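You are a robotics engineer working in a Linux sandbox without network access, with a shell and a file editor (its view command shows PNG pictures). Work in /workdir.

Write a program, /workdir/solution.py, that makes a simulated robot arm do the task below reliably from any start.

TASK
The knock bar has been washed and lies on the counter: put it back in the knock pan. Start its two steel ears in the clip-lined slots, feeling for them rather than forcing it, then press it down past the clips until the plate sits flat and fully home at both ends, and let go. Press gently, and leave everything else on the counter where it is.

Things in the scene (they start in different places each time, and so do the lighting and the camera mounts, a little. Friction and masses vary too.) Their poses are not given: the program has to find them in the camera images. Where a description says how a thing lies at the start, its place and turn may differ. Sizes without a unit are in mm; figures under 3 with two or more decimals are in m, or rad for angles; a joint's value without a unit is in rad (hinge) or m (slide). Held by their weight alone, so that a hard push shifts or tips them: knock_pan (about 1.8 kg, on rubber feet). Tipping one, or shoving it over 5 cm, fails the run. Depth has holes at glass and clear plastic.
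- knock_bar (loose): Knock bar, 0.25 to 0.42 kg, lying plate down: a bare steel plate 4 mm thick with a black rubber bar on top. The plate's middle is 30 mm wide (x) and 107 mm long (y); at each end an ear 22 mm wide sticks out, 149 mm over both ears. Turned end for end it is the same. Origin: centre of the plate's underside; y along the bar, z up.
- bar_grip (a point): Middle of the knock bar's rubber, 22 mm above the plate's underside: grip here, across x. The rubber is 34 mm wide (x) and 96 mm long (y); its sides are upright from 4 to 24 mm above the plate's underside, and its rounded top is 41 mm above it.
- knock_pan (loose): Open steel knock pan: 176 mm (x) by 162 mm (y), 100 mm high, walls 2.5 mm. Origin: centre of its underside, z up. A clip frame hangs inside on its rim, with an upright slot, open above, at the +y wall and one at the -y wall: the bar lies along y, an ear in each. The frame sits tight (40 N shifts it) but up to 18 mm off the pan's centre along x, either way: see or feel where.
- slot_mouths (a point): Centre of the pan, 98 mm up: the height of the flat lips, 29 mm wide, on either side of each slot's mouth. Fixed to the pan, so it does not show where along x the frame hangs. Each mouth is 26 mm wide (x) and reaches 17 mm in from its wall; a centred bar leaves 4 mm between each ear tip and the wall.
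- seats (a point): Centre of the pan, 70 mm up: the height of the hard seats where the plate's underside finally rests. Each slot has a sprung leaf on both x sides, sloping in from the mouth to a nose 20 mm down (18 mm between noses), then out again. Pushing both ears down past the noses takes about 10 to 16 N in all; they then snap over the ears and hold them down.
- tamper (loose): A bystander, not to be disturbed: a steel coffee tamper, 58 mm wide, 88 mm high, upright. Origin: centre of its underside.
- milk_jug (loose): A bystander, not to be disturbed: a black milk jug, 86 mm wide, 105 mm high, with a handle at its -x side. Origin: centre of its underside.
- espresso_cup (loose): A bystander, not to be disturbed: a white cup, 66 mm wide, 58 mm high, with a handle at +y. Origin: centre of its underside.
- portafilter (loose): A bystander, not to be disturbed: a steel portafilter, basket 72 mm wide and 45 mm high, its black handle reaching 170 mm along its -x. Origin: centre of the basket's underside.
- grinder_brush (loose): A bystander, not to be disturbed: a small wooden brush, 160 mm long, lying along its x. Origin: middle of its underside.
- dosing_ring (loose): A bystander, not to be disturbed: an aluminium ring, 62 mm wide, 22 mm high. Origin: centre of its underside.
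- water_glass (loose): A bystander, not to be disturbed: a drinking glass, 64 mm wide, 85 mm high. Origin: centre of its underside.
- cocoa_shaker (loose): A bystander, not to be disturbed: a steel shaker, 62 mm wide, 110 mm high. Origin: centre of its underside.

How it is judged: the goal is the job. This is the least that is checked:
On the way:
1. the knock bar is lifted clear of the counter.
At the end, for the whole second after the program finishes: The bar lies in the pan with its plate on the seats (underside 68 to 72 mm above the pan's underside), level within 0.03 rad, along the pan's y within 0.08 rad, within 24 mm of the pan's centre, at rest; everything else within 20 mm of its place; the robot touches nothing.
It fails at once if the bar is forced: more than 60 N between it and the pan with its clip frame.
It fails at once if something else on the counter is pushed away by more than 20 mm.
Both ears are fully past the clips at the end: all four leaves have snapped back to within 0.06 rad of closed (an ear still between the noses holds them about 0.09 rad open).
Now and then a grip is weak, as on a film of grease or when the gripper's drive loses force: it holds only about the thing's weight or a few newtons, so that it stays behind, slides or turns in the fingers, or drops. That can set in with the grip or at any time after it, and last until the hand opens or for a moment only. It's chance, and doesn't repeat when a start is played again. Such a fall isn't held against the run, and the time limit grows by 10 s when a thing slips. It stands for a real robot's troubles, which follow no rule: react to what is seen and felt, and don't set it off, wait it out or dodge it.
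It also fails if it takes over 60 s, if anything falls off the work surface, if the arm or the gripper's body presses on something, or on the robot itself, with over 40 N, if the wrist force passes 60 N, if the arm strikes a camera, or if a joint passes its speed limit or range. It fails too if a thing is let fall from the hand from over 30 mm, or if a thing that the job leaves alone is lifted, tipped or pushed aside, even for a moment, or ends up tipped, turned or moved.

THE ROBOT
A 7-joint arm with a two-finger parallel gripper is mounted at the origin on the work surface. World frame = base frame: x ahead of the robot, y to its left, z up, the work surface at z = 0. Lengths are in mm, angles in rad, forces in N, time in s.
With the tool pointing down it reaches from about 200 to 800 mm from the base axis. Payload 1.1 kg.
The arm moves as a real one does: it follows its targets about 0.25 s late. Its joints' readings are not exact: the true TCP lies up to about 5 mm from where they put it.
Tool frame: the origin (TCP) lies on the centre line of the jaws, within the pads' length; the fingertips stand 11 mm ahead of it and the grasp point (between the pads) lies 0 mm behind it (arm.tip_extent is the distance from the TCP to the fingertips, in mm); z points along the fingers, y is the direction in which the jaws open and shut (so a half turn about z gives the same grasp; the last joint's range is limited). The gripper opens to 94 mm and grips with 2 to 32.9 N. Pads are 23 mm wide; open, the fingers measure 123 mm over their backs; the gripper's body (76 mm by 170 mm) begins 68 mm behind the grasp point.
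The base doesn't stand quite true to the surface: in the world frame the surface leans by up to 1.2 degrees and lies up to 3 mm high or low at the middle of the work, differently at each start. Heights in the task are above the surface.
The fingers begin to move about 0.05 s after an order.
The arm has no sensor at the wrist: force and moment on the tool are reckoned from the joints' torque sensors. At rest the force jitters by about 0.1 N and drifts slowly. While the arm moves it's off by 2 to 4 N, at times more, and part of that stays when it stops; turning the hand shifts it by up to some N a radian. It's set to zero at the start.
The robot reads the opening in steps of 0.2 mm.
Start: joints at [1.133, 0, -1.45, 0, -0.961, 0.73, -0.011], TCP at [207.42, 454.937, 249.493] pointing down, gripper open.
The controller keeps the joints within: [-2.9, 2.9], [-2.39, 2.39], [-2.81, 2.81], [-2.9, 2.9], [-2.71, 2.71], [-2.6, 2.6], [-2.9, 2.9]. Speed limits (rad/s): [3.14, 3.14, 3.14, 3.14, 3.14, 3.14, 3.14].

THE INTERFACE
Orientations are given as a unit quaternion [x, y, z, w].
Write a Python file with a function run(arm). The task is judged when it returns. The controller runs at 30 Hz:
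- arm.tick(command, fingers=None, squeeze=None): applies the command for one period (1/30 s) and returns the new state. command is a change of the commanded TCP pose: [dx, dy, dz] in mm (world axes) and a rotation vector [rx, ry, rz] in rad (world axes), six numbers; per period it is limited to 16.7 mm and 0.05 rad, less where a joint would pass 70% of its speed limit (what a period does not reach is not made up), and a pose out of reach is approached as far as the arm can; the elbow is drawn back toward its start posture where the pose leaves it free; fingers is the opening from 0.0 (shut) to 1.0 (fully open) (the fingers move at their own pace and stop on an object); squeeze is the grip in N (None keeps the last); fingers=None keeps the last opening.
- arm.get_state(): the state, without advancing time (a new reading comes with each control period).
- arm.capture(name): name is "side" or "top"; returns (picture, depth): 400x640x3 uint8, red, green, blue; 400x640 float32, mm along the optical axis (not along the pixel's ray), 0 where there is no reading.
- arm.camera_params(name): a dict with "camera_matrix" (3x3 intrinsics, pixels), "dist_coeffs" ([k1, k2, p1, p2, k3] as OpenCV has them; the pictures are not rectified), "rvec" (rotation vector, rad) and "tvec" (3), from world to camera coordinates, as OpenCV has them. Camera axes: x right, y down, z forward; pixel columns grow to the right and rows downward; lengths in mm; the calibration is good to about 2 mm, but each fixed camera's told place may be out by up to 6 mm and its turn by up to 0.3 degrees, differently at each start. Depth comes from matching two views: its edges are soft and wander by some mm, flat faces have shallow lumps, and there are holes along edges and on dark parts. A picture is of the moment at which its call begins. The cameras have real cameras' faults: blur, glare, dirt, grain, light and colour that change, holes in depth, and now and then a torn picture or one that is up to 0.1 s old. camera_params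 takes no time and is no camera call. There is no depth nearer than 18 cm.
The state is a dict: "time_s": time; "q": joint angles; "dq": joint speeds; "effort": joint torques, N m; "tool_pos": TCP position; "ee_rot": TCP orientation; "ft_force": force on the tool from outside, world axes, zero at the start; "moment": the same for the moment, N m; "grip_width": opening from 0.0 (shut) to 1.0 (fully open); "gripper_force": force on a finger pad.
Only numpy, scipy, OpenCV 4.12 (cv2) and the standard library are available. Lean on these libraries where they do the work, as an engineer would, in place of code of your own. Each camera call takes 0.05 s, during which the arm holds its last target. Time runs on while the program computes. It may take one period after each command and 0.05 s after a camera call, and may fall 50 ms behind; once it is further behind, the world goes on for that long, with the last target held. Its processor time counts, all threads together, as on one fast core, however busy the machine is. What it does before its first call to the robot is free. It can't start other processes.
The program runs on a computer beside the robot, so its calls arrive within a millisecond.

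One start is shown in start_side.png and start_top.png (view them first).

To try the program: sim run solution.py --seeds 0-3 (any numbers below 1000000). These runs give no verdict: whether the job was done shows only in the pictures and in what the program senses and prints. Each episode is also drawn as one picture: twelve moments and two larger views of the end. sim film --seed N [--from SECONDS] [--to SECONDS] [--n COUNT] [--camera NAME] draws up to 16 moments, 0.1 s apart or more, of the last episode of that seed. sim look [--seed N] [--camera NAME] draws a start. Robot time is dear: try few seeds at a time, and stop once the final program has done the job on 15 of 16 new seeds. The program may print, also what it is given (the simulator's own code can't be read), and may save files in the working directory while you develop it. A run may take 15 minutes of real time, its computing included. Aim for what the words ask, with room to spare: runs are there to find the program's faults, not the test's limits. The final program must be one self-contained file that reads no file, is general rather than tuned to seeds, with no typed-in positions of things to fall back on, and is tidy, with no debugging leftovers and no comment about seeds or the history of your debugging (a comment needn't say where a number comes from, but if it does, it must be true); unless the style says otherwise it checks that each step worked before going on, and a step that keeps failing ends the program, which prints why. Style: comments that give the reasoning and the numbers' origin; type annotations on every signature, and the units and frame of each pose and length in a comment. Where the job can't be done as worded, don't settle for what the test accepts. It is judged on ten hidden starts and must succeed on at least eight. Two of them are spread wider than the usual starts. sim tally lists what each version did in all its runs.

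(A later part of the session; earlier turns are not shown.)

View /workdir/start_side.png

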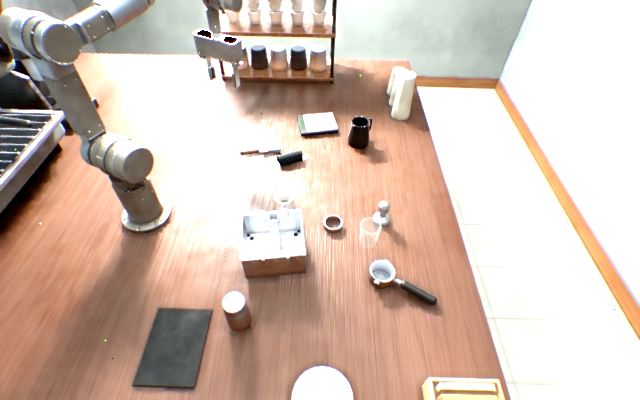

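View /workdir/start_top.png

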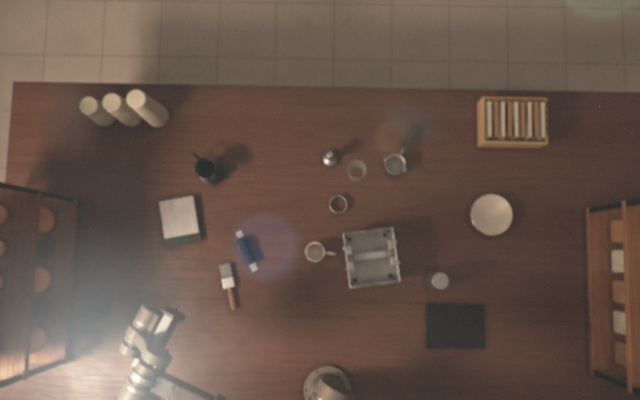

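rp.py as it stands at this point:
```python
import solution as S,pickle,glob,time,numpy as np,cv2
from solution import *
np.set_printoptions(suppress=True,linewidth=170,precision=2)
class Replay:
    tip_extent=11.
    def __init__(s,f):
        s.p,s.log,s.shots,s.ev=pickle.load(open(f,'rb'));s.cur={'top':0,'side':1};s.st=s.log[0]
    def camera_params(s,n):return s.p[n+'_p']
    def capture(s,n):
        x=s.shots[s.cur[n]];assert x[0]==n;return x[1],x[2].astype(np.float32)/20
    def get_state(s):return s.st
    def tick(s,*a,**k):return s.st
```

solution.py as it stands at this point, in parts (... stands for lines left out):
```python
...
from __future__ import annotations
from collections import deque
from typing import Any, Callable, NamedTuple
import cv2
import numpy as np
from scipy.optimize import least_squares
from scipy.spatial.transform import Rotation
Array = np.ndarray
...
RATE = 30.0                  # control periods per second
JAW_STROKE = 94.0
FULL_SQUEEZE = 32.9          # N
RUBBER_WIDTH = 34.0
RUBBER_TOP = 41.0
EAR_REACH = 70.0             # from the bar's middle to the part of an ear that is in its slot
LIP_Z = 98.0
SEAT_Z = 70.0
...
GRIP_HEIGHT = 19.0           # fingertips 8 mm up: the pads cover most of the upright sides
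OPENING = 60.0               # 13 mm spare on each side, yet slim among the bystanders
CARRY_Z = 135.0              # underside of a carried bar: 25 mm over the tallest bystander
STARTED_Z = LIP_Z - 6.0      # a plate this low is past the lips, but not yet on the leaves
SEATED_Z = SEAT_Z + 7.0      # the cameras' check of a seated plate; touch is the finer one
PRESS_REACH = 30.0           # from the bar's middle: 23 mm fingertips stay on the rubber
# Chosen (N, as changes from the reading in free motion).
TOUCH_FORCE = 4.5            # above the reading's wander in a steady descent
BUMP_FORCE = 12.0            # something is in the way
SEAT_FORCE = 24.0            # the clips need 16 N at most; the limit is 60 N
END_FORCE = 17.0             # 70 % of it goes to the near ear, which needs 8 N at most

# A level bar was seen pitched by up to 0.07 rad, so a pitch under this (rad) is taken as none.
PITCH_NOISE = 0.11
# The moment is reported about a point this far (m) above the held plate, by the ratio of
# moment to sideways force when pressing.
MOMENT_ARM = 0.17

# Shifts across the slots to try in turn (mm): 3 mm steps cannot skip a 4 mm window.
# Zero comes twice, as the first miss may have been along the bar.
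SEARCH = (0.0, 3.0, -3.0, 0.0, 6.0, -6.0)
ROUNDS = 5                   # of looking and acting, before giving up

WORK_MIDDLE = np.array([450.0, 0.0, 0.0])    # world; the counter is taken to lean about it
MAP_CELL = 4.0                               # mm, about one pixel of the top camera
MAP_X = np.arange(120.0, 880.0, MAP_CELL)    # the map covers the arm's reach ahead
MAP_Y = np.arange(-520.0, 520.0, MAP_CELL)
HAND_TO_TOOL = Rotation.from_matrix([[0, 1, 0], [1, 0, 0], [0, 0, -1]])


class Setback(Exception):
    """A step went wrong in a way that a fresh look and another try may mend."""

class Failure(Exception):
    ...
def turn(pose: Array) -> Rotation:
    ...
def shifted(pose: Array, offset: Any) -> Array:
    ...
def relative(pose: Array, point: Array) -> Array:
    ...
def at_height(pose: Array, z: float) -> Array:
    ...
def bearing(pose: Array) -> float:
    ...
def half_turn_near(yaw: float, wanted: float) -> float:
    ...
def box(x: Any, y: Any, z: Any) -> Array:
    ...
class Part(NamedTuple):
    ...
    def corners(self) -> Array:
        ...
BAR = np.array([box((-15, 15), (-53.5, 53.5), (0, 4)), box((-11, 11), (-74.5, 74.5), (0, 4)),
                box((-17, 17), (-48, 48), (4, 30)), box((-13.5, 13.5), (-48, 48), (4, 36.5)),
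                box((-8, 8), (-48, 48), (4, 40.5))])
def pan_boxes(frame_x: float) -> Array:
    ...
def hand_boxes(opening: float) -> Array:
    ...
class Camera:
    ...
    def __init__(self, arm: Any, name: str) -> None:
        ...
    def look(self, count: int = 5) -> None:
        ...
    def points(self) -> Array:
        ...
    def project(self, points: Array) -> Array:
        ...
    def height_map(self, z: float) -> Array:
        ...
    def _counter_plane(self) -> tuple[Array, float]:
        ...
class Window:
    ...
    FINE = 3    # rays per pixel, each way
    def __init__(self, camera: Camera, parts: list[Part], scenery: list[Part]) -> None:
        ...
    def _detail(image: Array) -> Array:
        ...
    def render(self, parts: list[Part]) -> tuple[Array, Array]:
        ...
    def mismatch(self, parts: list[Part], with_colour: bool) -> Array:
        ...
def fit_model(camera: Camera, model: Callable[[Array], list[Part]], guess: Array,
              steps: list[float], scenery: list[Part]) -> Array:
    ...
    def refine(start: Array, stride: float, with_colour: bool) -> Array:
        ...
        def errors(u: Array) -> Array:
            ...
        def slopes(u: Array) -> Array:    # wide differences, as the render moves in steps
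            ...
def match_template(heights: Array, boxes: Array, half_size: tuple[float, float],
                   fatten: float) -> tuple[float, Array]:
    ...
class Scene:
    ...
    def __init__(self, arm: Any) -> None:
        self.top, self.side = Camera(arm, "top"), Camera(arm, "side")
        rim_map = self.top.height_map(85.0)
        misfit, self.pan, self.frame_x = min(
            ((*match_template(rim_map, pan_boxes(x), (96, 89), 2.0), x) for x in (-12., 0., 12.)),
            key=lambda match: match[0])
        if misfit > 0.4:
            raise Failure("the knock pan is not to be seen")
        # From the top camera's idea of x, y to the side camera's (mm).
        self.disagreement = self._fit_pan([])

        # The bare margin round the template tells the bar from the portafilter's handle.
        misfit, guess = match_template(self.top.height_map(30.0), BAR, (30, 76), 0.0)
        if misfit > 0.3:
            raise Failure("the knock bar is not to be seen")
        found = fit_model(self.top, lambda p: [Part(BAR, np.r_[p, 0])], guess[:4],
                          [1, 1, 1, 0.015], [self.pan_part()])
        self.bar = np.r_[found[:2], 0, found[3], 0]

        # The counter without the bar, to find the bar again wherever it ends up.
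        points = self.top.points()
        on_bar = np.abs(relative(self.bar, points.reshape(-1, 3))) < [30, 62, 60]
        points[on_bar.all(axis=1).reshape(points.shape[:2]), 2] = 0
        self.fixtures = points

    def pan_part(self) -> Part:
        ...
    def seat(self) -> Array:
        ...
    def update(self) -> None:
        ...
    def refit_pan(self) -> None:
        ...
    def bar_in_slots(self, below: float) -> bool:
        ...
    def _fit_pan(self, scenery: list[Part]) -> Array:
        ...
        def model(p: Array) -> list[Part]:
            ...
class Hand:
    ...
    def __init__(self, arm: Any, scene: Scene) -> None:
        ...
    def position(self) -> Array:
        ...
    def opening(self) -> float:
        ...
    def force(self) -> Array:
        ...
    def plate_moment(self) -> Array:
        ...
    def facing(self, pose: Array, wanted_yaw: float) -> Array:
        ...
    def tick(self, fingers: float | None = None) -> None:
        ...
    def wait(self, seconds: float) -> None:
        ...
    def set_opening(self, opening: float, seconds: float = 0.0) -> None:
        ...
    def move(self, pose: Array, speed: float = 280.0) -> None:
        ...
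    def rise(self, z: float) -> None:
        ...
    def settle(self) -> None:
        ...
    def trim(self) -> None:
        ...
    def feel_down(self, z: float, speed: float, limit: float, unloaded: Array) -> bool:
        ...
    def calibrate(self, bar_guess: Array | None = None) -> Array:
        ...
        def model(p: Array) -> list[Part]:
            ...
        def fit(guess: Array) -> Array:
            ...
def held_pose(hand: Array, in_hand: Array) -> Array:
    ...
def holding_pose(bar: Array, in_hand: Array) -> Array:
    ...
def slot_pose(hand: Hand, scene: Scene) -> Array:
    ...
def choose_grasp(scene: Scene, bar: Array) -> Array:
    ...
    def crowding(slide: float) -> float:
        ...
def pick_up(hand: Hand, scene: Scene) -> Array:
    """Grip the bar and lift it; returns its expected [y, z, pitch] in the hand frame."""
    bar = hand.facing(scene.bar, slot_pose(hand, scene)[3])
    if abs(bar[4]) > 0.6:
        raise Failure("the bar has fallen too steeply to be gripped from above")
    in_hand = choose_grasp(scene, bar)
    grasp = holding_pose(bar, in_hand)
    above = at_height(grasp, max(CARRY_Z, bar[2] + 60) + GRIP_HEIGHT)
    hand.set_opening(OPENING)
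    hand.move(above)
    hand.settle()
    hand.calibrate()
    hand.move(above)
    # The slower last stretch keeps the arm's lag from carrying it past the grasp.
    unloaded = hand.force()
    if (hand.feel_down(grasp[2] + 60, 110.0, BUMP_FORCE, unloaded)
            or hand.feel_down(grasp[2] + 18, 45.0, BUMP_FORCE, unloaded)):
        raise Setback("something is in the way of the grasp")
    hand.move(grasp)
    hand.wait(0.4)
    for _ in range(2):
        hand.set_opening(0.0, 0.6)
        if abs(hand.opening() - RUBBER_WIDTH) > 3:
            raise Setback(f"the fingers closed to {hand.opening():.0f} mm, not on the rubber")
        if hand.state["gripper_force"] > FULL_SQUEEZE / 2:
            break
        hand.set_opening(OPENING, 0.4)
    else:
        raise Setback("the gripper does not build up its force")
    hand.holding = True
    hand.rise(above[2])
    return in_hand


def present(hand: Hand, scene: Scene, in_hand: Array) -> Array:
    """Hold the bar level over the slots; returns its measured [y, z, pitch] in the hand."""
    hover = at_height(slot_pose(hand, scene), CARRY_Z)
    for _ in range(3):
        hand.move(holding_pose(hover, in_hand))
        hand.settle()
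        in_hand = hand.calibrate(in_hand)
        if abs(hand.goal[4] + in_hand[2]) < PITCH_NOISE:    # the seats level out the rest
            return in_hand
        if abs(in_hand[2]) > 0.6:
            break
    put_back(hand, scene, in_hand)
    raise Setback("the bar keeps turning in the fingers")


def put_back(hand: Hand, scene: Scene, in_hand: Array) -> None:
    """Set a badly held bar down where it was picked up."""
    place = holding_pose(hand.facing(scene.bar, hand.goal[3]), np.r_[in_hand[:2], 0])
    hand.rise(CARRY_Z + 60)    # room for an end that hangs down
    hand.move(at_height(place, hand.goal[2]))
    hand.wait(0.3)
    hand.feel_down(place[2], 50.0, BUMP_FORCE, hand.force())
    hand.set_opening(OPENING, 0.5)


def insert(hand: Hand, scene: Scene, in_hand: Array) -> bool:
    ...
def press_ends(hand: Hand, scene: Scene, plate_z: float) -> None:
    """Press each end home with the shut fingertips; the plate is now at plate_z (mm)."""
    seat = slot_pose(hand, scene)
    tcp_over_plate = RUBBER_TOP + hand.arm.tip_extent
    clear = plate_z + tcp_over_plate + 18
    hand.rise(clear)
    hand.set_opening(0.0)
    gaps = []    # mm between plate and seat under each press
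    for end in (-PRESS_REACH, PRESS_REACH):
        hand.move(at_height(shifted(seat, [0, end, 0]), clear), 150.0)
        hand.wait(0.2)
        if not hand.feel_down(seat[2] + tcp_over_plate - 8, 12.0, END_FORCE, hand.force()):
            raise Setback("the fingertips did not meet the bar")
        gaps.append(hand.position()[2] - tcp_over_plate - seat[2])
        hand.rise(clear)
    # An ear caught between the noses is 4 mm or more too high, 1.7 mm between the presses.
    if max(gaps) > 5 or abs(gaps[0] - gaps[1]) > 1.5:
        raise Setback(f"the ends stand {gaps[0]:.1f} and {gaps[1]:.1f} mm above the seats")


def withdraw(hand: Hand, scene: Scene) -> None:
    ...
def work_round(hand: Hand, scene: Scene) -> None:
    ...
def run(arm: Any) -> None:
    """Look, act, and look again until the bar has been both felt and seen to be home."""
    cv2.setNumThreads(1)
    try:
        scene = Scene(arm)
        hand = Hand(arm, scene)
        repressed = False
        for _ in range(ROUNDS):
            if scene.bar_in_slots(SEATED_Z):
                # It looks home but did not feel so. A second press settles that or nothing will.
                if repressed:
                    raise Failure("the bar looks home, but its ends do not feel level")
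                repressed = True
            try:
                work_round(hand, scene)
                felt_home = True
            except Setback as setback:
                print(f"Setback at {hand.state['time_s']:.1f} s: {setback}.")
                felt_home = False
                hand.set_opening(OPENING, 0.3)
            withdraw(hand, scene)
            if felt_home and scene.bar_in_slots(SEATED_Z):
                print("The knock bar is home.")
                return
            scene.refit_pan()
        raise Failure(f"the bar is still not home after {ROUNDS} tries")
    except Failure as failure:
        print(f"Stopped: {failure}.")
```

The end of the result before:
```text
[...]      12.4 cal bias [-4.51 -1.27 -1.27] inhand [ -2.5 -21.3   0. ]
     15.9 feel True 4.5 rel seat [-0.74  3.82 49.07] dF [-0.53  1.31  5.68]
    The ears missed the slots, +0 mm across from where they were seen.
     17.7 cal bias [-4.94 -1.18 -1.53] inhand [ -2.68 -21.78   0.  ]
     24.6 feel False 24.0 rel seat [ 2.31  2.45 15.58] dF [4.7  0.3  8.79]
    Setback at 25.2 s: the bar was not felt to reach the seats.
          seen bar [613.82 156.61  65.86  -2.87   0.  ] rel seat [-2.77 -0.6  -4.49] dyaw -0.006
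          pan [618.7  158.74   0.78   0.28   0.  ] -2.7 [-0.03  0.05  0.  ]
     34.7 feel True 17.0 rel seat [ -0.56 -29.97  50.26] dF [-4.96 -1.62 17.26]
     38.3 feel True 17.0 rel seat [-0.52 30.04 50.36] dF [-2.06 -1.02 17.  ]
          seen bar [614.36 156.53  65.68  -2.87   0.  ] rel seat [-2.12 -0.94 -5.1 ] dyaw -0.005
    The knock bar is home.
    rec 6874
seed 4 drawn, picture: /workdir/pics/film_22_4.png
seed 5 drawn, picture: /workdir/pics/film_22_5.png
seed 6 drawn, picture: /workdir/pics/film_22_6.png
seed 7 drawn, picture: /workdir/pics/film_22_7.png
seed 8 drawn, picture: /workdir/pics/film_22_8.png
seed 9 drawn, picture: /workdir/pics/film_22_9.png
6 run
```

```bash
cd /workdir; sim film --seed 6 --from 9.2 --to 10.8 --n 12; sim tally | tail -3; cat > t9.py <<'E'
from rp import *
import sys
a=Replay(f'rec/{sys.argv[1]}.pkl');sc=Scene(a);i=[k for k,s in enumerate(a.shots) if s[0]=='top'];ims=[]
for k in i[:3]:
    a.cur={'top':k,'side':k+1};sc.update();row=[]
    for c in(sc.top,sc.side):
        u,v=c.project(np.array([650,100,0.])).astype(int);sl=np.s_[v-45:v+45,u-45:u+45]
        row+=[cv2.resize(c.picture[sl][...,::-1].astype(np.uint8),(450,450),interpolation=cv2.INTER_CUBIC),cv2.resize(cv2.applyColorMap(np.clip(np.nan_to_num(c.points()[sl][...,2])*4+20,0,255).astype(np.uint8),cv2.COLORMAP_TURBO),(450,450),interpolation=0)]
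    ims.append(np.hstack(row))
cv2.imwrite('pics/a.png',np.vstack(ims))
E
python3 t9.py 28277
```

View /workdir/pics/a.png

```text
picture: /workdir/pics/part_0_6.png
version 4, dev.py: 6 runs, on seeds 4-9; peak wrist force 25 N, highest fall 0 mm, largest shift of a thing to be left alone 0 mm
version 5, dev.py: 6 runs, on seeds 4-9; peak wrist force 22 N, highest fall 31 mm, largest shift of a thing to be left alone 40 mm
The program as it stands hasn't run.
```

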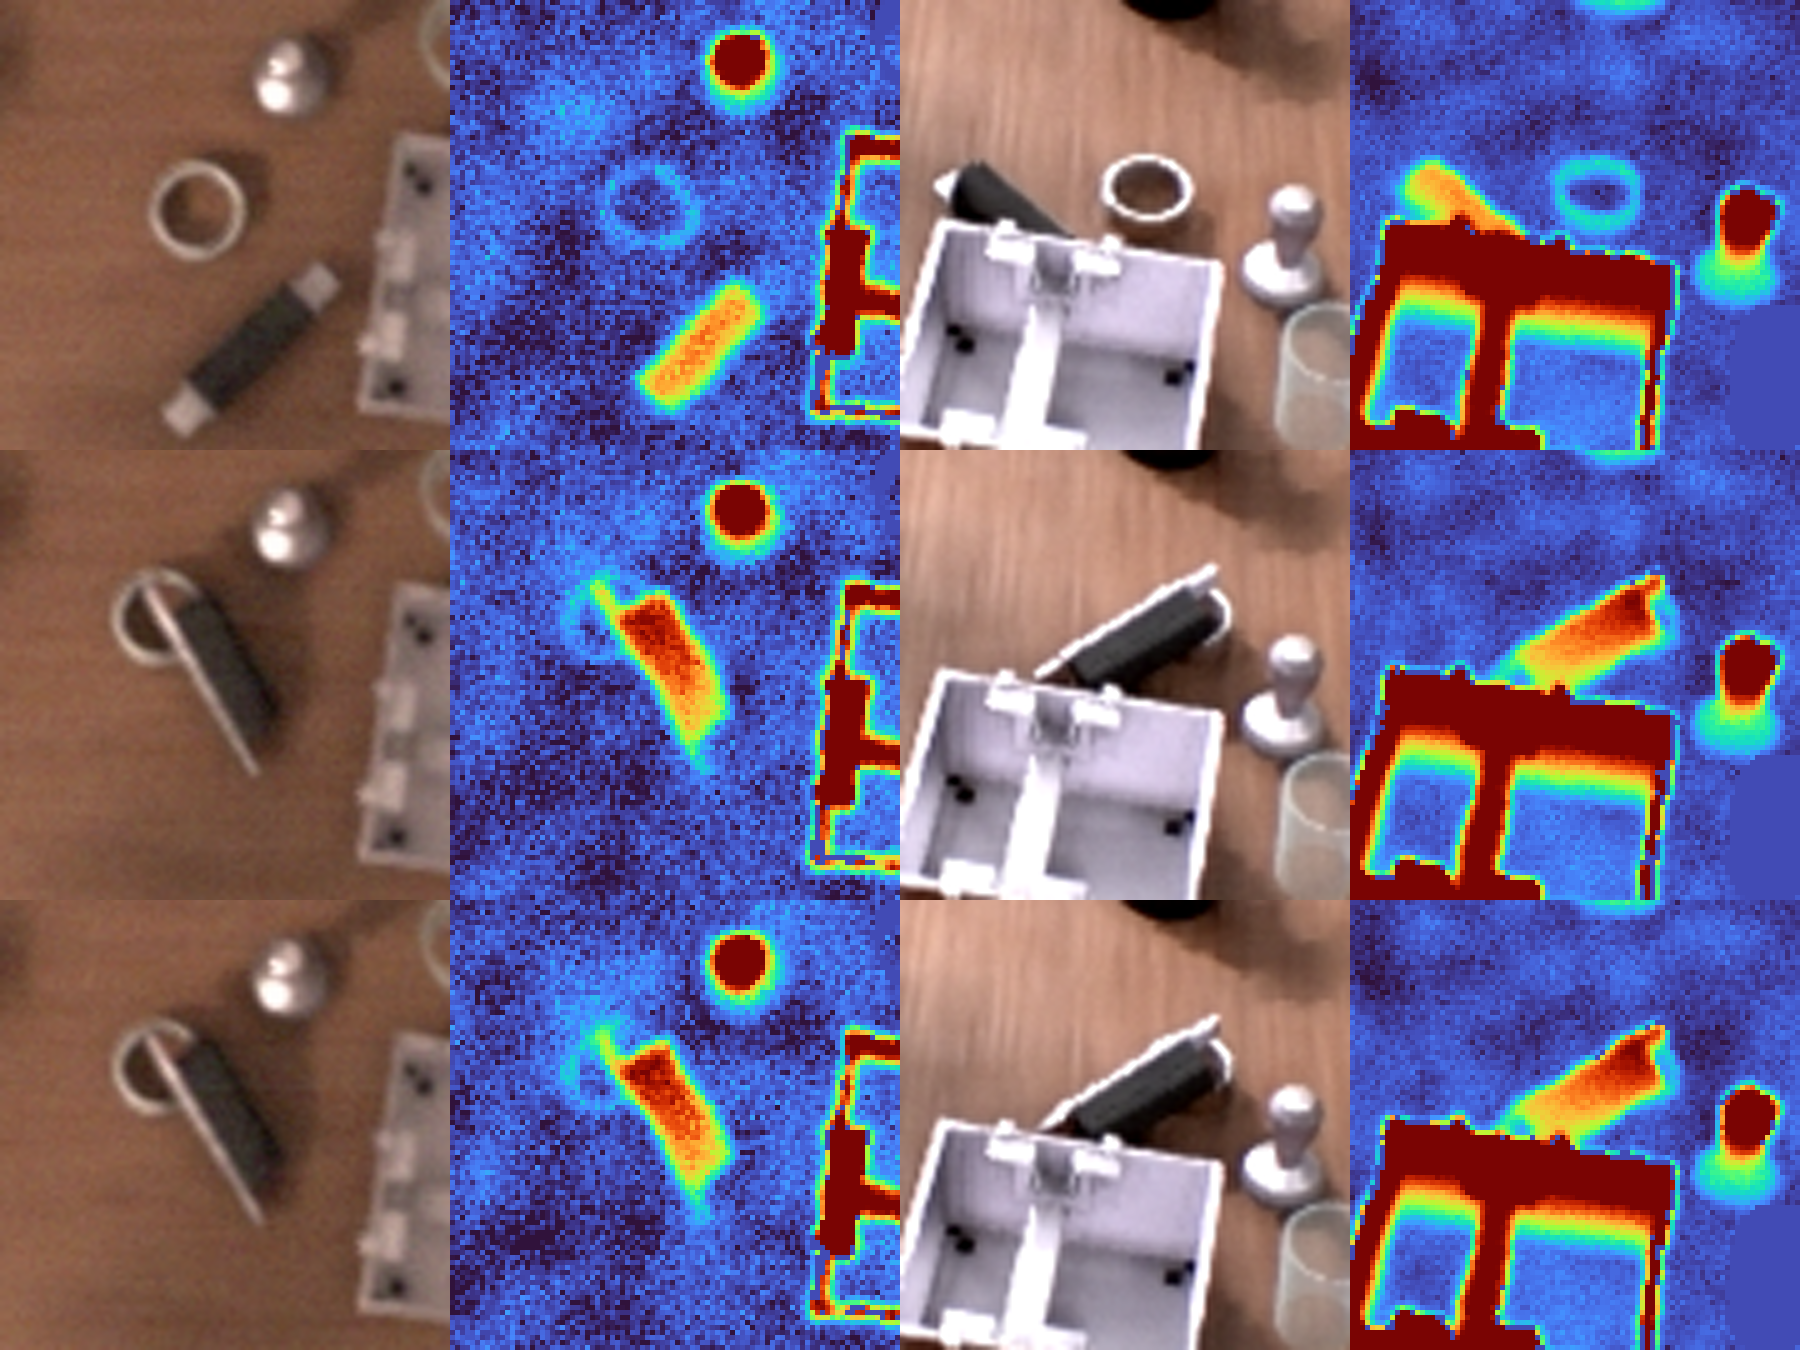

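```bash
cd /workdir; cat > ed3.py <<'E'
s=open('solution.py').read()
def R(a,b):
    global s
    assert s.count(a)==1,a
    s=s.replace(a,b)
R('''        if abs(hand.opening() - RUBBER_WIDTH) > 3:
''','''        if abs(hand.opening() - RUBBER_TOP) < 2.5:
            hand.set_opening(OPENING, 0.4)
            hand.rise(above[2])
            raise Failure("the bar has fallen on its side, and cannot be gripped across its rubber")
        if abs(hand.opening() - RUBBER_WIDTH) > 3:
''')
R('''    hand.holding = True
''','''    hand.holding = True
    # Start slowly: as the joints break loose, a brisk lift swings the bar 8 mm sideways.
    hand.move(at_height(grasp, grasp[2] + 22), 25.0)
''')
R("np.arange(120.0, 880.0,","np.arange(100.0, 920.0,");R("np.arange(-520.0, 520.0,","np.arange(-560.0, 560.0,")
R('''    # An ear caught between''','''    print(f"Pressed both ends: felt {gaps[0]:+.1f} and {gaps[1]:+.1f} mm from the seats' height.")
    # An ear caught between''')
R('''Setback(f"the ends stand {gaps[0]:.1f} and {gaps[1]:.1f} mm above the seats")''','''Setback("the bar does not feel flat on its seats")''')
R('''print("The knock bar is home.")''','''print(f"The knock bar is home, its plate seen {scene.bar[2]:.0f} mm up.")''')
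open('solution.py','w').write(s)
E
python3 ed3.py
cat > inj.py <<'E'
_n={'t':0}
_cg=choose_grasp
def choose_grasp(s,b):
    r=_cg(s,b)
    if _n['t']==0:r[0]=14
    return r
_ins=insert
def insert(h,s,ih):
    _n['t']+=1
    if _n['t']>1:return _ins(h,s,ih)
    real=h.arm;t0=h.state['time_s'];dur={'3219':.25,'9517':100,'37341':.5}['%d'%abs(h.arm.camera_params('top')['tvec'][0]*1000)]
    class P:
        def __getattr__(_,k):return getattr(real,k)
        def tick(_,c,fingers=None,squeeze=None):
            if .5<h.state['time_s']-t0<.5+dur:squeeze=2.6
            return real.tick(c,fingers=fingers,squeeze=squeeze)
    h.arm=P()
    try:return _ins(h,s,ih)
    finally:h.arm=real
E
cat solution.py devtail.py inj.py > dev.py; sim run dev.py --seeds 7-8
cat > t10.py <<'E'
from rp import *
for f in sorted(glob.glob('rec/*.pkl')):
    a=Replay(f);sc=Scene(a);h=Hand(a,sc);H=sc.top.height_map(30.);m,g=match_template(H,BAR,(30,76),0.)
    X,Y=np.meshgrid(MAP_X,MAP_Y);H[np.hypot(X-g[0],Y-g[1])<55]=0
    P=sc.top.points();uv=sc.top.project(shifted(sc.bar,[0,0,35])[:3]).astype(int)
    print(f,round(m,2),round(match_template(H,BAR,(30,76),0.)[0],2),sc.bar,choose_grasp(sc,sc.bar),np.isnan(P[uv[1]-15:uv[1]+15,uv[0]-15:uv[0]+15,2]).mean().round(2))
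E
OMP_NUM_THREADS=1 python3 t10.py
```

```text
seed 7: ran (53.74 s, 4.53 s of it while the program computed)
  peaks (forces smoothed over 0.04 s; joint_speed as a share of its limit): {'wrist_N': 25.27, 'joint_speed': 0.38}
  printed:
          pan [462.7  135.16  -0.07  -0.28   0.  ] -0.2 [-4.94  1.66  0.  ]
      5.2 cal bias [-4.75 -1.97 -0.13] inhand []
     12.1 cal bias [-3.84 -3.   -0.09] inhand [ -5.48 -33.9   -0.37]
     14.0 cal bias [-2.92 -2.34  0.37] inhand [-29.42 -25.36  -0.89]
     19.3 feel True 12.0 rel seat [-121.7   207.37  -19.63] dF [-1.07  5.34 26.15]
    Setback at 19.9 s: the bar keeps turning in the fingers.
          seen bar [520.4  -82.46   0.     2.93   0.  ] rel seat [ 115.16 -193.6   -69.93] dyaw 0.069
          pan [462.73 134.94  -0.06  -0.28   0.  ] -0.2 [ 0.03 -0.17  0.  ]
     28.2 cal bias [-4.58 -2.19 -0.68] inhand []
     35.1 cal bias [-3.6  -2.87  0.01] inhand [ -1.73 -22.24   0.  ]
     41.8 feel True 24.0 rel seat [-0.99  2.11 21.39] dF [-9.57 -1.33 24.56]
     45.5 feel True 17.0 rel seat [ -0.93 -29.84  52.34] dF [-3.94 -3.03 17.6 ]
     48.7 feel True 17.0 rel seat [-0.61 30.23 52.19] dF [-4.65 -1.26 17.96]
    Pressed both ends: felt +0.3 and +0.2 mm from the seats' height.
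          seen bar [463.48 133.16  70.18   2.84   0.  ] rel seat [ 1.41 -1.51  0.25] dyaw -0.030
    The knock bar is home, its plate seen 70 mm up.
    rec 9517
seed 8: ran (50.38 s, 3.94 s of it while the program computed)
  peaks (forces smoothed over 0.04 s; joint_speed as a share of its limit): {'wrist_N': 22.99, 'joint_speed': 0.5}
  printed:
          pan [ 526.69 -109.81   -0.04    0.29    0.  ] -0.4 [-2.36 -5.41  0.  ]
      4.0 cal bias [ -0.52 -10.42  -0.62] inhand []
     11.0 cal bias [ -2.82 -10.2   -1.45] inhand [-52.37  28.12  -1.26]
    Setback at 16.1 s: the bar slipped out of the fingers.
          seen bar [434.34 139.08   0.     2.83   0.  ] rel seat [-17.37 264.86 -69.96] dyaw -0.596
          pan [ 526.82 -109.54   -0.41    0.29    0.  ] -0.5 [0.19 0.32 0.  ]
     23.1 cal bias [ -0.11 -11.06  -0.81] inhand []
     30.1 cal bias [-2.13 -9.75 -1.46] inhand [  2.84 -18.45   0.  ]
     37.2 feel True 24.0 rel seat [-1.51 -2.98 19.72] dF [-5.62  2.14 24.89]
     41.0 feel True 17.0 rel seat [ -0.77 -30.09  51.32] dF [-4.78  2.98 18.35]
     44.5 feel True 17.0 rel seat [-0.73 30.15 51.28] dF [-3.43  4.09 17.34]
    Pressed both ends: felt -0.7 and -0.7 mm from the seats' height.
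          seen bar [ 527.97 -109.68   70.9     0.32    0.  ] rel seat [ 1.52 -0.46  1.31] dyaw 0.035
    The knock bar is home, its plate seen 71 mm up.
    rec 37341
seed 7 drawn, picture: /workdir/pics/film_24_7.png
seed 8 drawn, picture: /workdir/pics/film_24_8.png
2 run
rec/11261.pkl 0.03 0.29 [651.49 116.83   0.    -0.91   0.  ] [ -0. -19.   0.] 0.0
rec/13030.pkl 0.03 0.25 [ 601.38 -110.92    0.     -1.36    0.  ] [ -0. -19.   0.] 0.0
rec/23932.pkl 0.03 0.34 [595.16 205.3    0.    -1.31   0.  ] [ -0. -19.   0.] 0.0
rec/28277.pkl 0.03 0.3 [566.19  83.85   0.     0.8    0.  ] [ -0. -19.   0.] 0.0
rec/3219.pkl 0.03 0.39 [511.77 236.79   0.    -0.08   0.  ] [ -0. -19.   0.] 0.0
rec/3647.pkl 0.04 0.32 [425.04 -62.9    0.     0.06   0.  ] [ -0. -19.   0.] 0.0
rec/37341.pkl 0.02 0.35 [512.3  160.92   0.    -0.1    0.  ] [ -0. -19.   0.] 0.0
rec/4952.pkl 0.05 0.31 [ 474.28 -214.77    0.      0.43    0.  ] [ -0. -19.   0.] 0.0
rec/6874.pkl 0.05 0.31 [ 465.19 -140.43    0.     -1.41    0.  ] [ -0. -19.   0.] 0.0
rec/9517.pkl 0.03 0.27 [530.18 -69.93   0.    -0.27   0.  ] [ -0. -19.   0.] 0.0
```

```bash
cd /workdir; sim film --seed 8 --from 9 --to 18 --n 16; sim tally | tail -2
```

View /workdir/pics/film_24_8.png

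```text
picture: /workdir/pics/part_1_8.png
version 6, dev.py: 2 runs, on seeds 7-8; peak wrist force 25 N, highest fall 37 mm, largest shift of a thing to be left alone 0 mm
The program as it stands hasn't run.
```

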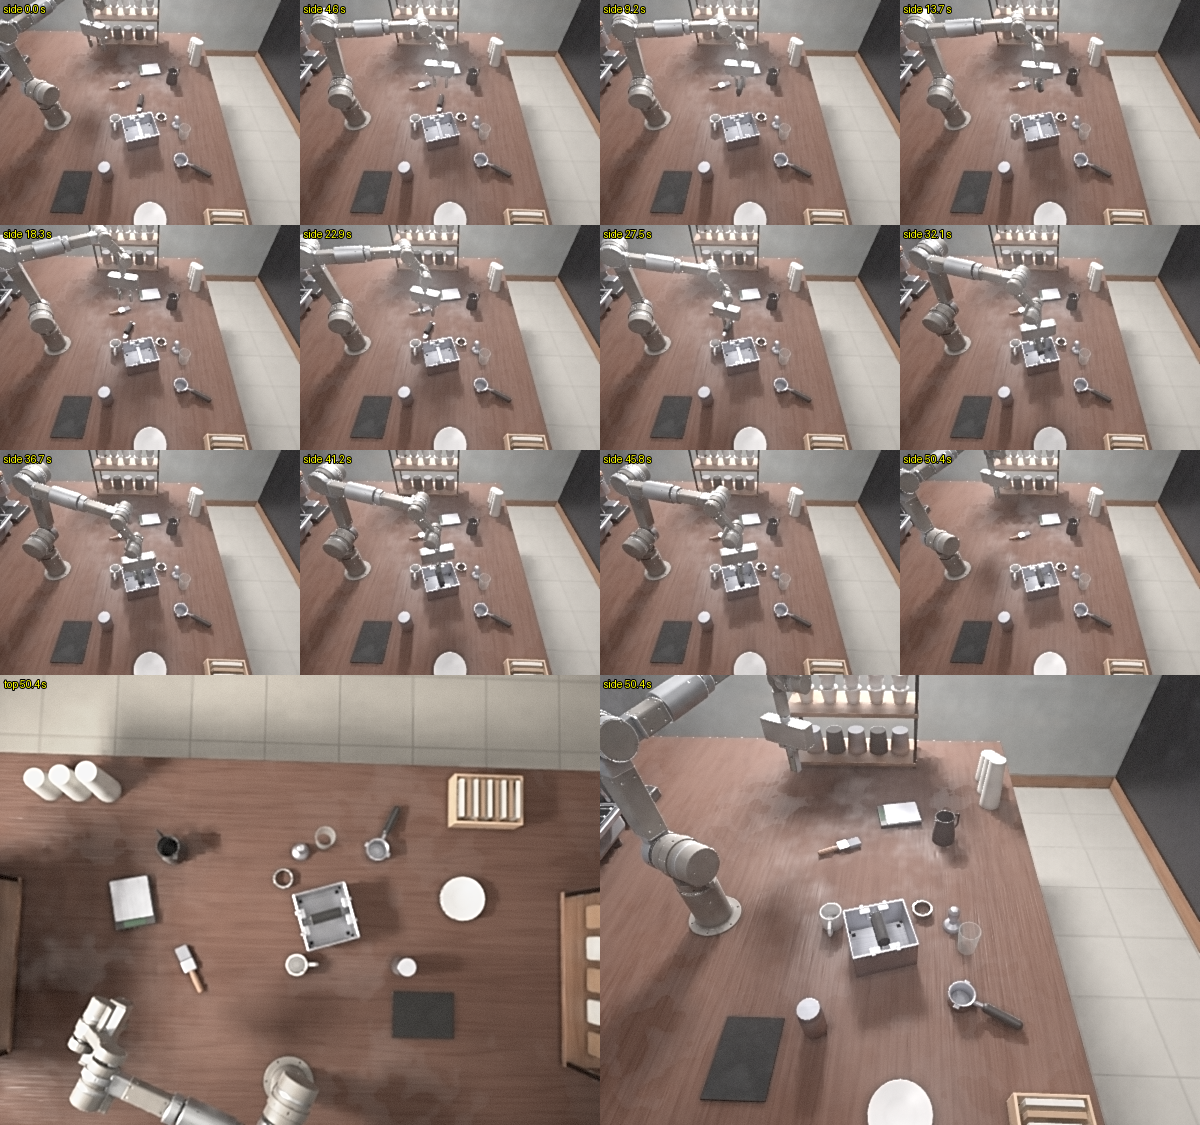

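```bash
cd /workdir; cat > ed4.py <<'E'
s=open('solution.py').read()
def R(a,b):
    global s
    assert s.count(a)==1,a
    s=s.replace(a,b)
R('''    """Set a badly held bar down where it was picked up."""
    place = holding_pose(hand.facing(scene.bar, hand.goal[3]), np.r_[in_hand[:2], 0])
''','''    """Set a badly held bar down where it was picked up, as level as the hand can tilt it."""
    spot = hand.facing(scene.bar, hand.goal[3])
    spot[4] = np.clip(spot[4], in_hand[2] - MAX_TILT, in_hand[2] + MAX_TILT)
    place = holding_pose(spot, in_hand)
''')
R("hand.feel_down(place[2], 50.0, BUMP_FORCE, hand.force())","# The low end lands first; pressing on turns the bar flat in the fingers.\n    hand.feel_down(spot[2] + GRIP_HEIGHT, 40.0, BUMP_FORCE, hand.force())")
R("if abs(bar[4]) > 0.6:","if abs(bar[4]) > MAX_TILT:");R("if abs(in_hand[2]) > 0.6:","if abs(in_hand[2]) > MAX_TILT:")
R("PITCH_NOISE = 0.11\n","PITCH_NOISE = 0.11\nMAX_TILT = 0.6               # rad; up to here the hand's body stays well above its fingertips\n")
R("misfit > 0.3:","misfit > 0.2:    # the bar scored 0.05 at worst, other things 0.25 at best")
open('solution.py','w').write(s)
E
python3 ed4.py; cat solution.py devtail.py inj.py > dev.py; sim run dev.py --seeds 8; sim tally | tail -2; sed -n '18,75p;455,900p' solution.py; awk 'length>100' solution.py
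```

```text
seed 8: ran (23.94 s, 2.86 s of it while the program computed)
  peaks (forces smoothed over 0.04 s; joint_speed as a share of its limit): {'wrist_N': 5.13, 'joint_speed': 0.51}
  printed:
          pan [ 526.69 -109.81   -0.04    0.29    0.  ] -0.4 [-2.36 -5.41  0.  ]
      3.9 cal bias [ -0.61 -10.5   -0.18] inhand []
     10.9 cal bias [-2.37 -9.98 -1.59] inhand [-64.69  27.36  -0.48]
    Setback at 11.9 s: the bar slipped out of the fingers.
          seen bar [539.88 -99.16  66.09  -2.65   0.  ] rel seat [16.1   6.46 -3.87] dyaw 0.199
          pan [ 526.75 -109.77   -0.14    0.29    0.  ] -0.7 [0.26 0.15 0.  ]
     20.2 cal bias [ -1.73 -10.24  -1.63] inhand []
     21.0 feel True 12.0 rel seat [-18.47  -5.73  68.85] dF [ 0.78 -1.38  1.8 ]
    Setback at 21.0 s: something is in the way of the grasp.
    Stopped: the arm does not rise.
    rec 37341
seed 8 drawn, picture: /workdir/pics/film_25_8.png
1 run
version 7, dev.py: 1 runs, on seeds 8; peak wrist force 5 N, highest fall 20 mm, largest shift of a thing to be left alone 0 mm
The program as it stands hasn't run.

from collections import deque
from typing import Any, Callable, NamedTuple

import cv2
import numpy as np
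from scipy.optimize import least_squares
from scipy.spatial.transform import Rotation

Array = np.ndarray

# From the task's description (mm; heights above the counter or the plate's underside).
RATE = 30.0                  # control periods per second
JAW_STROKE = 94.0
FULL_SQUEEZE = 32.9          # N
RUBBER_WIDTH = 34.0
RUBBER_TOP = 41.0
EAR_REACH = 70.0             # from the bar's middle to the part of an ear that is in its slot
LIP_Z = 98.0
SEAT_Z = 70.0

# Chosen (mm).
GRIP_HEIGHT = 19.0           # fingertips 8 mm up: the pads cover most of the upright sides
OPENING = 60.0               # 13 mm spare on each side, yet slim among the bystanders
CARRY_Z = 135.0              # underside of a carried bar: 25 mm over the tallest bystander
STARTED_Z = LIP_Z - 6.0      # a plate this low is past the lips, but not yet on the leaves
SEATED_Z = SEAT_Z + 7.0      # the cameras' check of a seated plate; touch is the finer one
PRESS_REACH = 30.0           # from the bar's middle: 23 mm fingertips stay on the rubber

# Chosen (N, as changes from the reading in free motion).
TOUCH_FORCE = 4.5            # above the reading's wander in a steady descent
BUMP_FORCE = 12.0            # something is in the way
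SEAT_FORCE = 24.0            # the clips need 16 N at most; the limit is 60 N
END_FORCE = 17.0             # 70 % of it goes to the near ear, which needs 8 N at most

# A level bar was seen pitched by up to 0.07 rad, so a pitch under this (rad) is taken as none.
PITCH_NOISE = 0.11
MAX_TILT = 0.6               # rad; up to here the hand's body stays well above its fingertips
# The moment is reported about a point this far (m) above the held plate, by the ratio of
# moment to sideways force when pressing.
MOMENT_ARM = 0.17

# Shifts across the slots to try in turn (mm): 3 mm steps cannot skip a 4 mm window.
# Zero comes twice, as the first miss may have been along the bar.
SEARCH = (0.0, 3.0, -3.0, 0.0, 6.0, -6.0)
ROUNDS = 5                   # of looking and acting, before giving up

WORK_MIDDLE = np.array([450.0, 0.0, 0.0])    # world; the counter is taken to lean about it
MAP_CELL = 4.0                               # mm, about one pixel of the top camera
MAP_X = np.arange(100.0, 920.0, MAP_CELL)    # the map covers the arm's reach ahead
MAP_Y = np.arange(-560.0, 560.0, MAP_CELL)
HAND_TO_TOOL = Rotation.from_matrix([[0, 1, 0], [1, 0, 0], [0, 0, -1]])


class Setback(Exception):
    """A step went wrong in a way that a fresh look and another try may mend."""


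        if np.linalg.norm(shift) > 35 or abs(side[3] - top[3]) > 0.06:
            raise Failure("the two cameras disagree about the knock pan")
        self.top.eye = self.top.eye + shift
        self.pan = np.r_[side[:3], (side[3] + top[3]) / 2, 0]
        self.frame_x = (side[4] + top[4]) / 2
        return shift


# ------------------------------------------------------------------------------------ arm

class Hand:
    """Moves the hand by poses in the counter frame, and watches the grip meanwhile."""

    def __init__(self, arm: Any, scene: Scene) -> None:
        self.arm, self.scene = arm, scene
        self.state = arm.get_state()
        self.to_world = Rotation.from_rotvec((scene.top.lean + scene.side.lean) / 2)
        # Seen minus read TCP position (mm); until it is measured, trust both cameras alike.
        self.bias = scene.disagreement / 2
        self.holding = False
        self.forces: deque[Array] = deque([self.state["ft_force"]], maxlen=8)
        self.sent = self.state["tool_pos"], Rotation.from_quat(self.state["ee_rot"])
        jaws = self.to_world.inv().apply(self.sent[1].apply([0, 1, 0]))
        self.goal = np.r_[self.position(), np.arctan2(jaws[1], jaws[0]), 0]
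        self.park = self.goal.copy()    # the start pose hides nothing from the cameras
        # With the hand pointing down, last joint + yaw - bearing from the base is constant.
        self.wrist_sum = self.state["q"][6] + self.goal[3] - bearing(self.goal)

    def position(self) -> Array:
        """Where the TCP is (counter frame, mm)."""
        from_middle = self.state["tool_pos"] - WORK_MIDDLE
        return self.to_world.inv().apply(from_middle) + WORK_MIDDLE + self.bias

    def opening(self) -> float:
        """The gap between the pads (mm)."""
        return self.state["grip_width"] * JAW_STROKE

    def force(self) -> Array:
        """The force reading (N, world), averaged over the last quarter second."""
        return np.mean(self.forces, axis=0)

    def plate_moment(self) -> Array:
        """The moment reading (N m, world) taken about the held plate."""
        return self.state["moment"] + np.cross([0, 0, MOMENT_ARM], self.state["ft_force"])

    def facing(self, pose: Array, wanted_yaw: float) -> Array:
        """The pose, turned end for end as need be to be near a yaw the wrist can reach."""
        centred = self.wrist_sum + bearing(pose)
        # A quarter turn beyond 0.9 rad still leaves the last joint 0.4 rad from its stop.
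        yaw = half_turn_near(pose[3], np.clip(wanted_yaw, centred - 0.9, centred + 0.9))
        return np.r_[pose[:3], yaw, pose[4] * np.cos(yaw - pose[3])]

    def tick(self, fingers: float | None = None) -> None:
        """Command the goal pose (and an opening, 0 to 1) for one period."""
        position = self.to_world.apply(self.goal[:3] - self.bias - WORK_MIDDLE) + WORK_MIDDLE
        rotation = self.to_world * turn(self.goal) * HAND_TO_TOOL
        command = np.r_[position - self.sent[0], (rotation * self.sent[1].inv()).as_rotvec()]
        self.state = self.arm.tick(command, fingers=fingers, squeeze=FULL_SQUEEZE)
        self.sent = position, rotation
        self.forces.append(self.state["ft_force"])
        if self.holding and self.opening() < RUBBER_WIDTH - 8:
            self.holding = False
            raise Setback("the bar slipped out of the fingers")

    def wait(self, seconds: float) -> None:
        """Hold the goal pose."""
        for _ in range(round(seconds * RATE)):
            self.tick()

    def set_opening(self, opening: float, seconds: float = 0.0) -> None:
        """Order an opening (mm) and wait a while."""
        self.holding = False
        self.tick(opening / JAW_STROKE)
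        self.wait(seconds)

    def move(self, pose: Array, speed: float = 280.0) -> None:
        """Go straight to a pose, smoothly, at a mean speed (mm/s). The arm arrives late."""
        start = self.goal.copy()
        change = pose - start
        wrist_turn = change[3] - (bearing(pose) - bearing(start))
        # The peak is 1.57 times the mean: 280 mm/s, 0.85 rad/s and 1.1 rad/s at the last joint
        # stay under the controller's limits, beyond which it would drop part of a command.
        seconds = max(np.linalg.norm(change[:3]) / speed, np.linalg.norm(change[3:]) / 0.85,
                      abs(wrist_turn) / 1.1, 0.3)
        for phase in np.linspace(0, np.pi, int(np.ceil(seconds * RATE)) + 1)[1:]:
            self.goal = start + change * (1 - np.cos(phase)) / 2
            self.tick()

    def rise(self, z: float) -> None:
        """Go straight up until the TCP is all but at a height (mm), if it is lower."""
        if self.goal[2] < z:
            self.move(at_height(self.goal, z), 150.0)
        for _ in range(round(RATE)):
            if self.position()[2] > z - 6:
                return
            self.tick()
        raise Failure("the arm does not rise")

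    def settle(self) -> None:
        """Let the arm catch up, and make up for any part of a command that was cut short."""
        for _ in range(3):
            self.wait(0.6)
            if np.linalg.norm(self.position() - self.goal[:3]) < 3.5:
                return
            goal = self.goal
            self.sent = self.state["tool_pos"], Rotation.from_quat(self.state["ee_rot"])
            self.goal = np.r_[self.position(), goal[3:]]
            self.move(goal)
        raise Failure("the arm cannot reach its target")

    def trim(self) -> None:
        """In a steady descent, with all joints sliding, cancel any sideways error."""
        error = np.r_[self.position()[:2] - self.goal[:2], 0]
        self.sent = self.sent[0] + np.clip(error, -3.5, 3.5), self.sent[1]

    def feel_down(self, z: float, speed: float, limit: float, unloaded: Array) -> bool:
        """Descend (mm/s) until the TCP is at height z (mm); True if stopped short by force.

        limit: the rise (N) of the upward force over the reading `unloaded` that stops it.
        """
        while self.position()[2] > z:
            self.goal[2] -= speed / RATE
            self.tick()
            blocked = self.goal[2] < self.position()[2] - speed * 0.25 - 15
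            if self.state["ft_force"][2] - unloaded[2] > limit or blocked:
                # The goal runs ahead of the arm; take that lead back or the force grows on.
                self.goal[2] = self.position()[2]
                return True
        return False

    def calibrate(self, bar_guess: Array | None = None) -> Array:
        """Measure the resting hand with the side camera, and renew the bias.

        With a guess at the held bar's [y, z, pitch] in the hand frame (mm, rad), measures
        and returns those too; the pads fix the bar's other three freedoms.
        """
        self.scene.side.look()
        self.tick()
        read = np.r_[self.position(), self.goal[3:]]
        boxes = hand_boxes(self.opening())

        def model(p: Array) -> list[Part]:
            """p: the hand's shift, then the bar's y and z if held, then its pitch if free."""
            hand = read + np.r_[p[:3], 0, 0]
            if len(p) == 3:
                return [Part(boxes, hand)]
            return [Part(boxes, hand), Part(BAR, held_pose(hand, np.r_[p[3:], 0][:3]))]

        def fit(guess: Array) -> Array:
            steps = [1, 1, 1, 1, 1, 0.015][:len(guess)]
            return fit_model(self.scene.side, model, guess, steps, [self.scene.pan_part()])

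        found = fit(np.zeros(3) if bar_guess is None else np.r_[0, 0, 0, bar_guess])
        if bar_guess is not None and abs(found[5]) < PITCH_NOISE:
            found = np.r_[fit(found[:5]), 0]
        if np.linalg.norm(self.bias + found[:3]) > 30:    # beyond all stated errors together
            raise Setback("the side camera lost track of the hand")
        self.bias = self.bias + found[:3]
        self.goal[:3] += found[:3]
        return found[3:]


def held_pose(hand: Array, in_hand: Array) -> Array:
    """The bar's pose, from the hand's and the bar's [y, z, pitch] in the hand frame."""
    return shifted(hand, [0, *in_hand[:2]]) + [0, 0, 0, 0, in_hand[2]]


def holding_pose(bar: Array, in_hand: Array) -> Array:
    """The hand's pose that puts the held bar at a pose: the inverse of held_pose."""
    return shifted(bar - [0, 0, 0, 0, in_hand[2]], [0, *-in_hand[:2]])


# ------------------------------------------------------------------------------- the job

def slot_pose(hand: Hand, scene: Scene) -> Array:
    """The seated bar's pose, with the hand's plain face (+y) toward the side camera."""
    seat = scene.seat()
    to_camera = scene.side.eye - seat[:3]
    yaw = np.arctan2(-to_camera[0], to_camera[1])
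    return hand.facing(seat, hand.park[3] + (yaw - hand.park[3] + np.pi) % (2 * np.pi) - np.pi)


def choose_grasp(scene: Scene, bar: Array) -> Array:
    """The bar's [y, z, pitch] in the hand: gripped as near its middle as neighbours allow."""
    points = scene.fixtures[scene.fixtures[..., 2] > 12]    # lower ones are depth noise

    def crowding(slide: float) -> float:
        x, y, z = relative(shifted(bar, [0, slide, GRIP_HEIGHT]), points).T
        # The outlines of fingers and body, with 6 mm to spare.
        fingers = (np.abs(x) < OPENING / 2 + 21) & (np.abs(y) < 18) & (z > -17)
        body = (np.abs(x) < 91) & (np.abs(y) < 28) & (z > 68)
        return np.count_nonzero(fingers | body) + abs(slide) / 2

    return np.array([-min((0.0, -8.0, 8.0, -16.0, 16.0, -24.0, 24.0), key=crowding),
                     -GRIP_HEIGHT, 0.0])


def pick_up(hand: Hand, scene: Scene) -> Array:
    """Grip the bar and lift it; returns its expected [y, z, pitch] in the hand frame."""
    bar = hand.facing(scene.bar, slot_pose(hand, scene)[3])
    if abs(bar[4]) > MAX_TILT:
        raise Failure("the bar has fallen too steeply to be gripped from above")
    in_hand = choose_grasp(scene, bar)
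    grasp = holding_pose(bar, in_hand)
    above = at_height(grasp, max(CARRY_Z, bar[2] + 60) + GRIP_HEIGHT)
    hand.set_opening(OPENING)
    hand.move(above)
    hand.settle()
    hand.calibrate()
    hand.move(above)
    # The slower last stretch keeps the arm's lag from carrying it past the grasp.
    unloaded = hand.force()
    if (hand.feel_down(grasp[2] + 60, 110.0, BUMP_FORCE, unloaded)
            or hand.feel_down(grasp[2] + 18, 45.0, BUMP_FORCE, unloaded)):
        raise Setback("something is in the way of the grasp")
    hand.move(grasp)
    hand.wait(0.4)
    for _ in range(2):
        hand.set_opening(0.0, 0.6)
        if abs(hand.opening() - RUBBER_TOP) < 2.5:
            hand.set_opening(OPENING, 0.4)
            hand.rise(above[2])
            raise Failure("the bar has fallen on its side, and cannot be gripped across its rubber")
        if abs(hand.opening() - RUBBER_WIDTH) > 3:
            raise Setback(f"the fingers closed to {hand.opening():.0f} mm, not on the rubber")
        if hand.state["gripper_force"] > FULL_SQUEEZE / 2:
            break
        hand.set_opening(OPENING, 0.4)
    else:
        raise Setback("the gripper does not build up its force")
    hand.holding = True
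    # Start slowly: as the joints break loose, a brisk lift swings the bar 8 mm sideways.
    hand.move(at_height(grasp, grasp[2] + 22), 25.0)
    hand.rise(above[2])
    return in_hand


def present(hand: Hand, scene: Scene, in_hand: Array) -> Array:
    """Hold the bar level over the slots; returns its measured [y, z, pitch] in the hand."""
    hover = at_height(slot_pose(hand, scene), CARRY_Z)
    for _ in range(3):
        hand.move(holding_pose(hover, in_hand))
        hand.settle()
        in_hand = hand.calibrate(in_hand)
        if abs(hand.goal[4] + in_hand[2]) < PITCH_NOISE:    # the seats level out the rest
            return in_hand
        if abs(in_hand[2]) > MAX_TILT:
            break
    put_back(hand, scene, in_hand)
    raise Setback("the bar keeps turning in the fingers")


def put_back(hand: Hand, scene: Scene, in_hand: Array) -> None:
    """Set a badly held bar down where it was picked up, as level as the hand can tilt it."""
    spot = hand.facing(scene.bar, hand.goal[3])
    spot[4] = np.clip(spot[4], in_hand[2] - MAX_TILT, in_hand[2] + MAX_TILT)
    place = holding_pose(spot, in_hand)
    hand.rise(CARRY_Z + 60)    # room for an end that hangs down
    hand.move(at_height(place, hand.goal[2]))
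    hand.wait(0.3)
    # The low end lands first; pressing on turns the bar flat in the fingers.
    hand.feel_down(spot[2] + GRIP_HEIGHT, 40.0, BUMP_FORCE, hand.force())
    hand.set_opening(OPENING, 0.5)


def insert(hand: Hand, scene: Scene, in_hand: Array) -> bool:
    """Feel for the slots, press the bar in and let go. True if it was felt to reach the seats."""
    seat = slot_pose(hand, scene)
    along = 0.0
    for attempt, across in enumerate(SEARCH):
        # Measured before every try: a miss or a weak grip may have moved the bar in the hand.
        in_hand = present(hand, scene, in_hand)
        aim = holding_pose(shifted(seat, [across, along, 0]), in_hand)
        floor = aim[2] - SEAT_Z    # TCP height less the plate's height over the pan's underside
        # The joints stick at rest and break loose one by one, which swings the hand aside by
        # some mm. So each try has a run-up, and does not stop until it meets something.
        hand.move(at_height(aim, hand.goal[2]))
        if not hand.feel_down(floor + LIP_Z + 13, 20.0, BUMP_FORCE, hand.force()):
            hand.trim()
            unloaded, unloaded_moment = hand.force(), hand.plate_moment()
            if not hand.feel_down(floor + STARTED_Z, 10.0, TOUCH_FORCE, unloaded):
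                break
            # An ear is on a lip or on the rim. If one end alone bears (0.3 N m at the touch
            # force), it may be the rim: edge away from that end by half the clearance.
            tipping = turn(seat).inv().apply(hand.plate_moment() - unloaded_moment)[0]
            if attempt == 0 and abs(tipping) > 0.15:
                along = -2.0 * np.sign(tipping)
        print(f"The ears missed the slots, {across:+.0f} mm across from where they were seen.")
        hand.rise(floor + CARRY_Z)
    else:
        put_back(hand, scene, in_hand)
        raise Setback("the slots were not found")

    # A weak grip lets the fingers slide down the rubber: then no seat is felt.
    stopped = hand.feel_down(floor + SEAT_Z - 6, 10.0, SEAT_FORCE, unloaded)
    seated = stopped and hand.position()[2] < floor + SEAT_Z + 5
    hand.goal[2] = hand.position()[2]
    hand.set_opening(OPENING, 0.5)
    return seated


def press_ends(hand: Hand, scene: Scene, plate_z: float) -> None:
    """Press each end home with the shut fingertips; the plate is now at plate_z (mm)."""
    seat = slot_pose(hand, scene)
    tcp_over_plate = RUBBER_TOP + hand.arm.tip_extent
    clear = plate_z + tcp_over_plate + 18
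    hand.rise(clear)
    hand.set_opening(0.0)
    gaps = []    # mm between plate and seat under each press
    for end in (-PRESS_REACH, PRESS_REACH):
        hand.move(at_height(shifted(seat, [0, end, 0]), clear), 150.0)
        hand.wait(0.2)
        if not hand.feel_down(seat[2] + tcp_over_plate - 8, 12.0, END_FORCE, hand.force()):
            raise Setback("the fingertips did not meet the bar")
        gaps.append(hand.position()[2] - tcp_over_plate - seat[2])
        hand.rise(clear)
    print(f"Pressed both ends: felt {gaps[0]:+.1f} and {gaps[1]:+.1f} mm from the seats' height.")
    # An ear caught between the noses is 4 mm or more too high, 1.7 mm between the presses.
    if max(gaps) > 5 or abs(gaps[0] - gaps[1]) > 1.5:
        raise Setback("the bar does not feel flat on its seats")


def withdraw(hand: Hand, scene: Scene) -> None:
    """Take the empty hand up and away, and look at the result."""
    hand.rise(CARRY_Z + 45)
    hand.move(hand.park)
    hand.wait(0.3)
    scene.update()


def work_round(hand: Hand, scene: Scene) -> None:
    """Take the bar home from where it was last seen, or raise a Setback."""
    if scene.bar_in_slots(LIP_Z - 3):
        hand.move(at_height(slot_pose(hand, scene), CARRY_Z + 45))
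        press_ends(hand, scene, scene.bar[2] + 5)
        return
    if not insert(hand, scene, pick_up(hand, scene)):
        raise Setback("the bar was not felt to reach the seats")
    press_ends(hand, scene, SEAT_Z)


def run(arm: Any) -> None:
    """Look, act, and look again until the bar has been both felt and seen to be home."""
    cv2.setNumThreads(1)
    try:
        scene = Scene(arm)
        hand = Hand(arm, scene)
        repressed = False
        for _ in range(ROUNDS):
            if scene.bar_in_slots(SEATED_Z):
                # It looks home but did not feel so. A second press settles that or nothing will.
                if repressed:
                    raise Failure("the bar looks home, but its ends do not feel level")
                repressed = True
            try:
                work_round(hand, scene)
                felt_home = True
            except Setback as setback:
                print(f"Setback at {hand.state['time_s']:.1f} s: {setback}.")
                felt_home = False
                hand.set_opening(OPENING, 0.3)
            withdraw(hand, scene)
            if felt_home and scene.bar_in_slots(SEATED_Z):
                print(f"The knock bar is home, its plate seen {scene.bar[2]:.0f} mm up.")
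                return
            scene.refit_pan()
        raise Failure(f"the bar is still not home after {ROUNDS} tries")
    except Failure as failure:
        print(f"Stopped: {failure}.")
```

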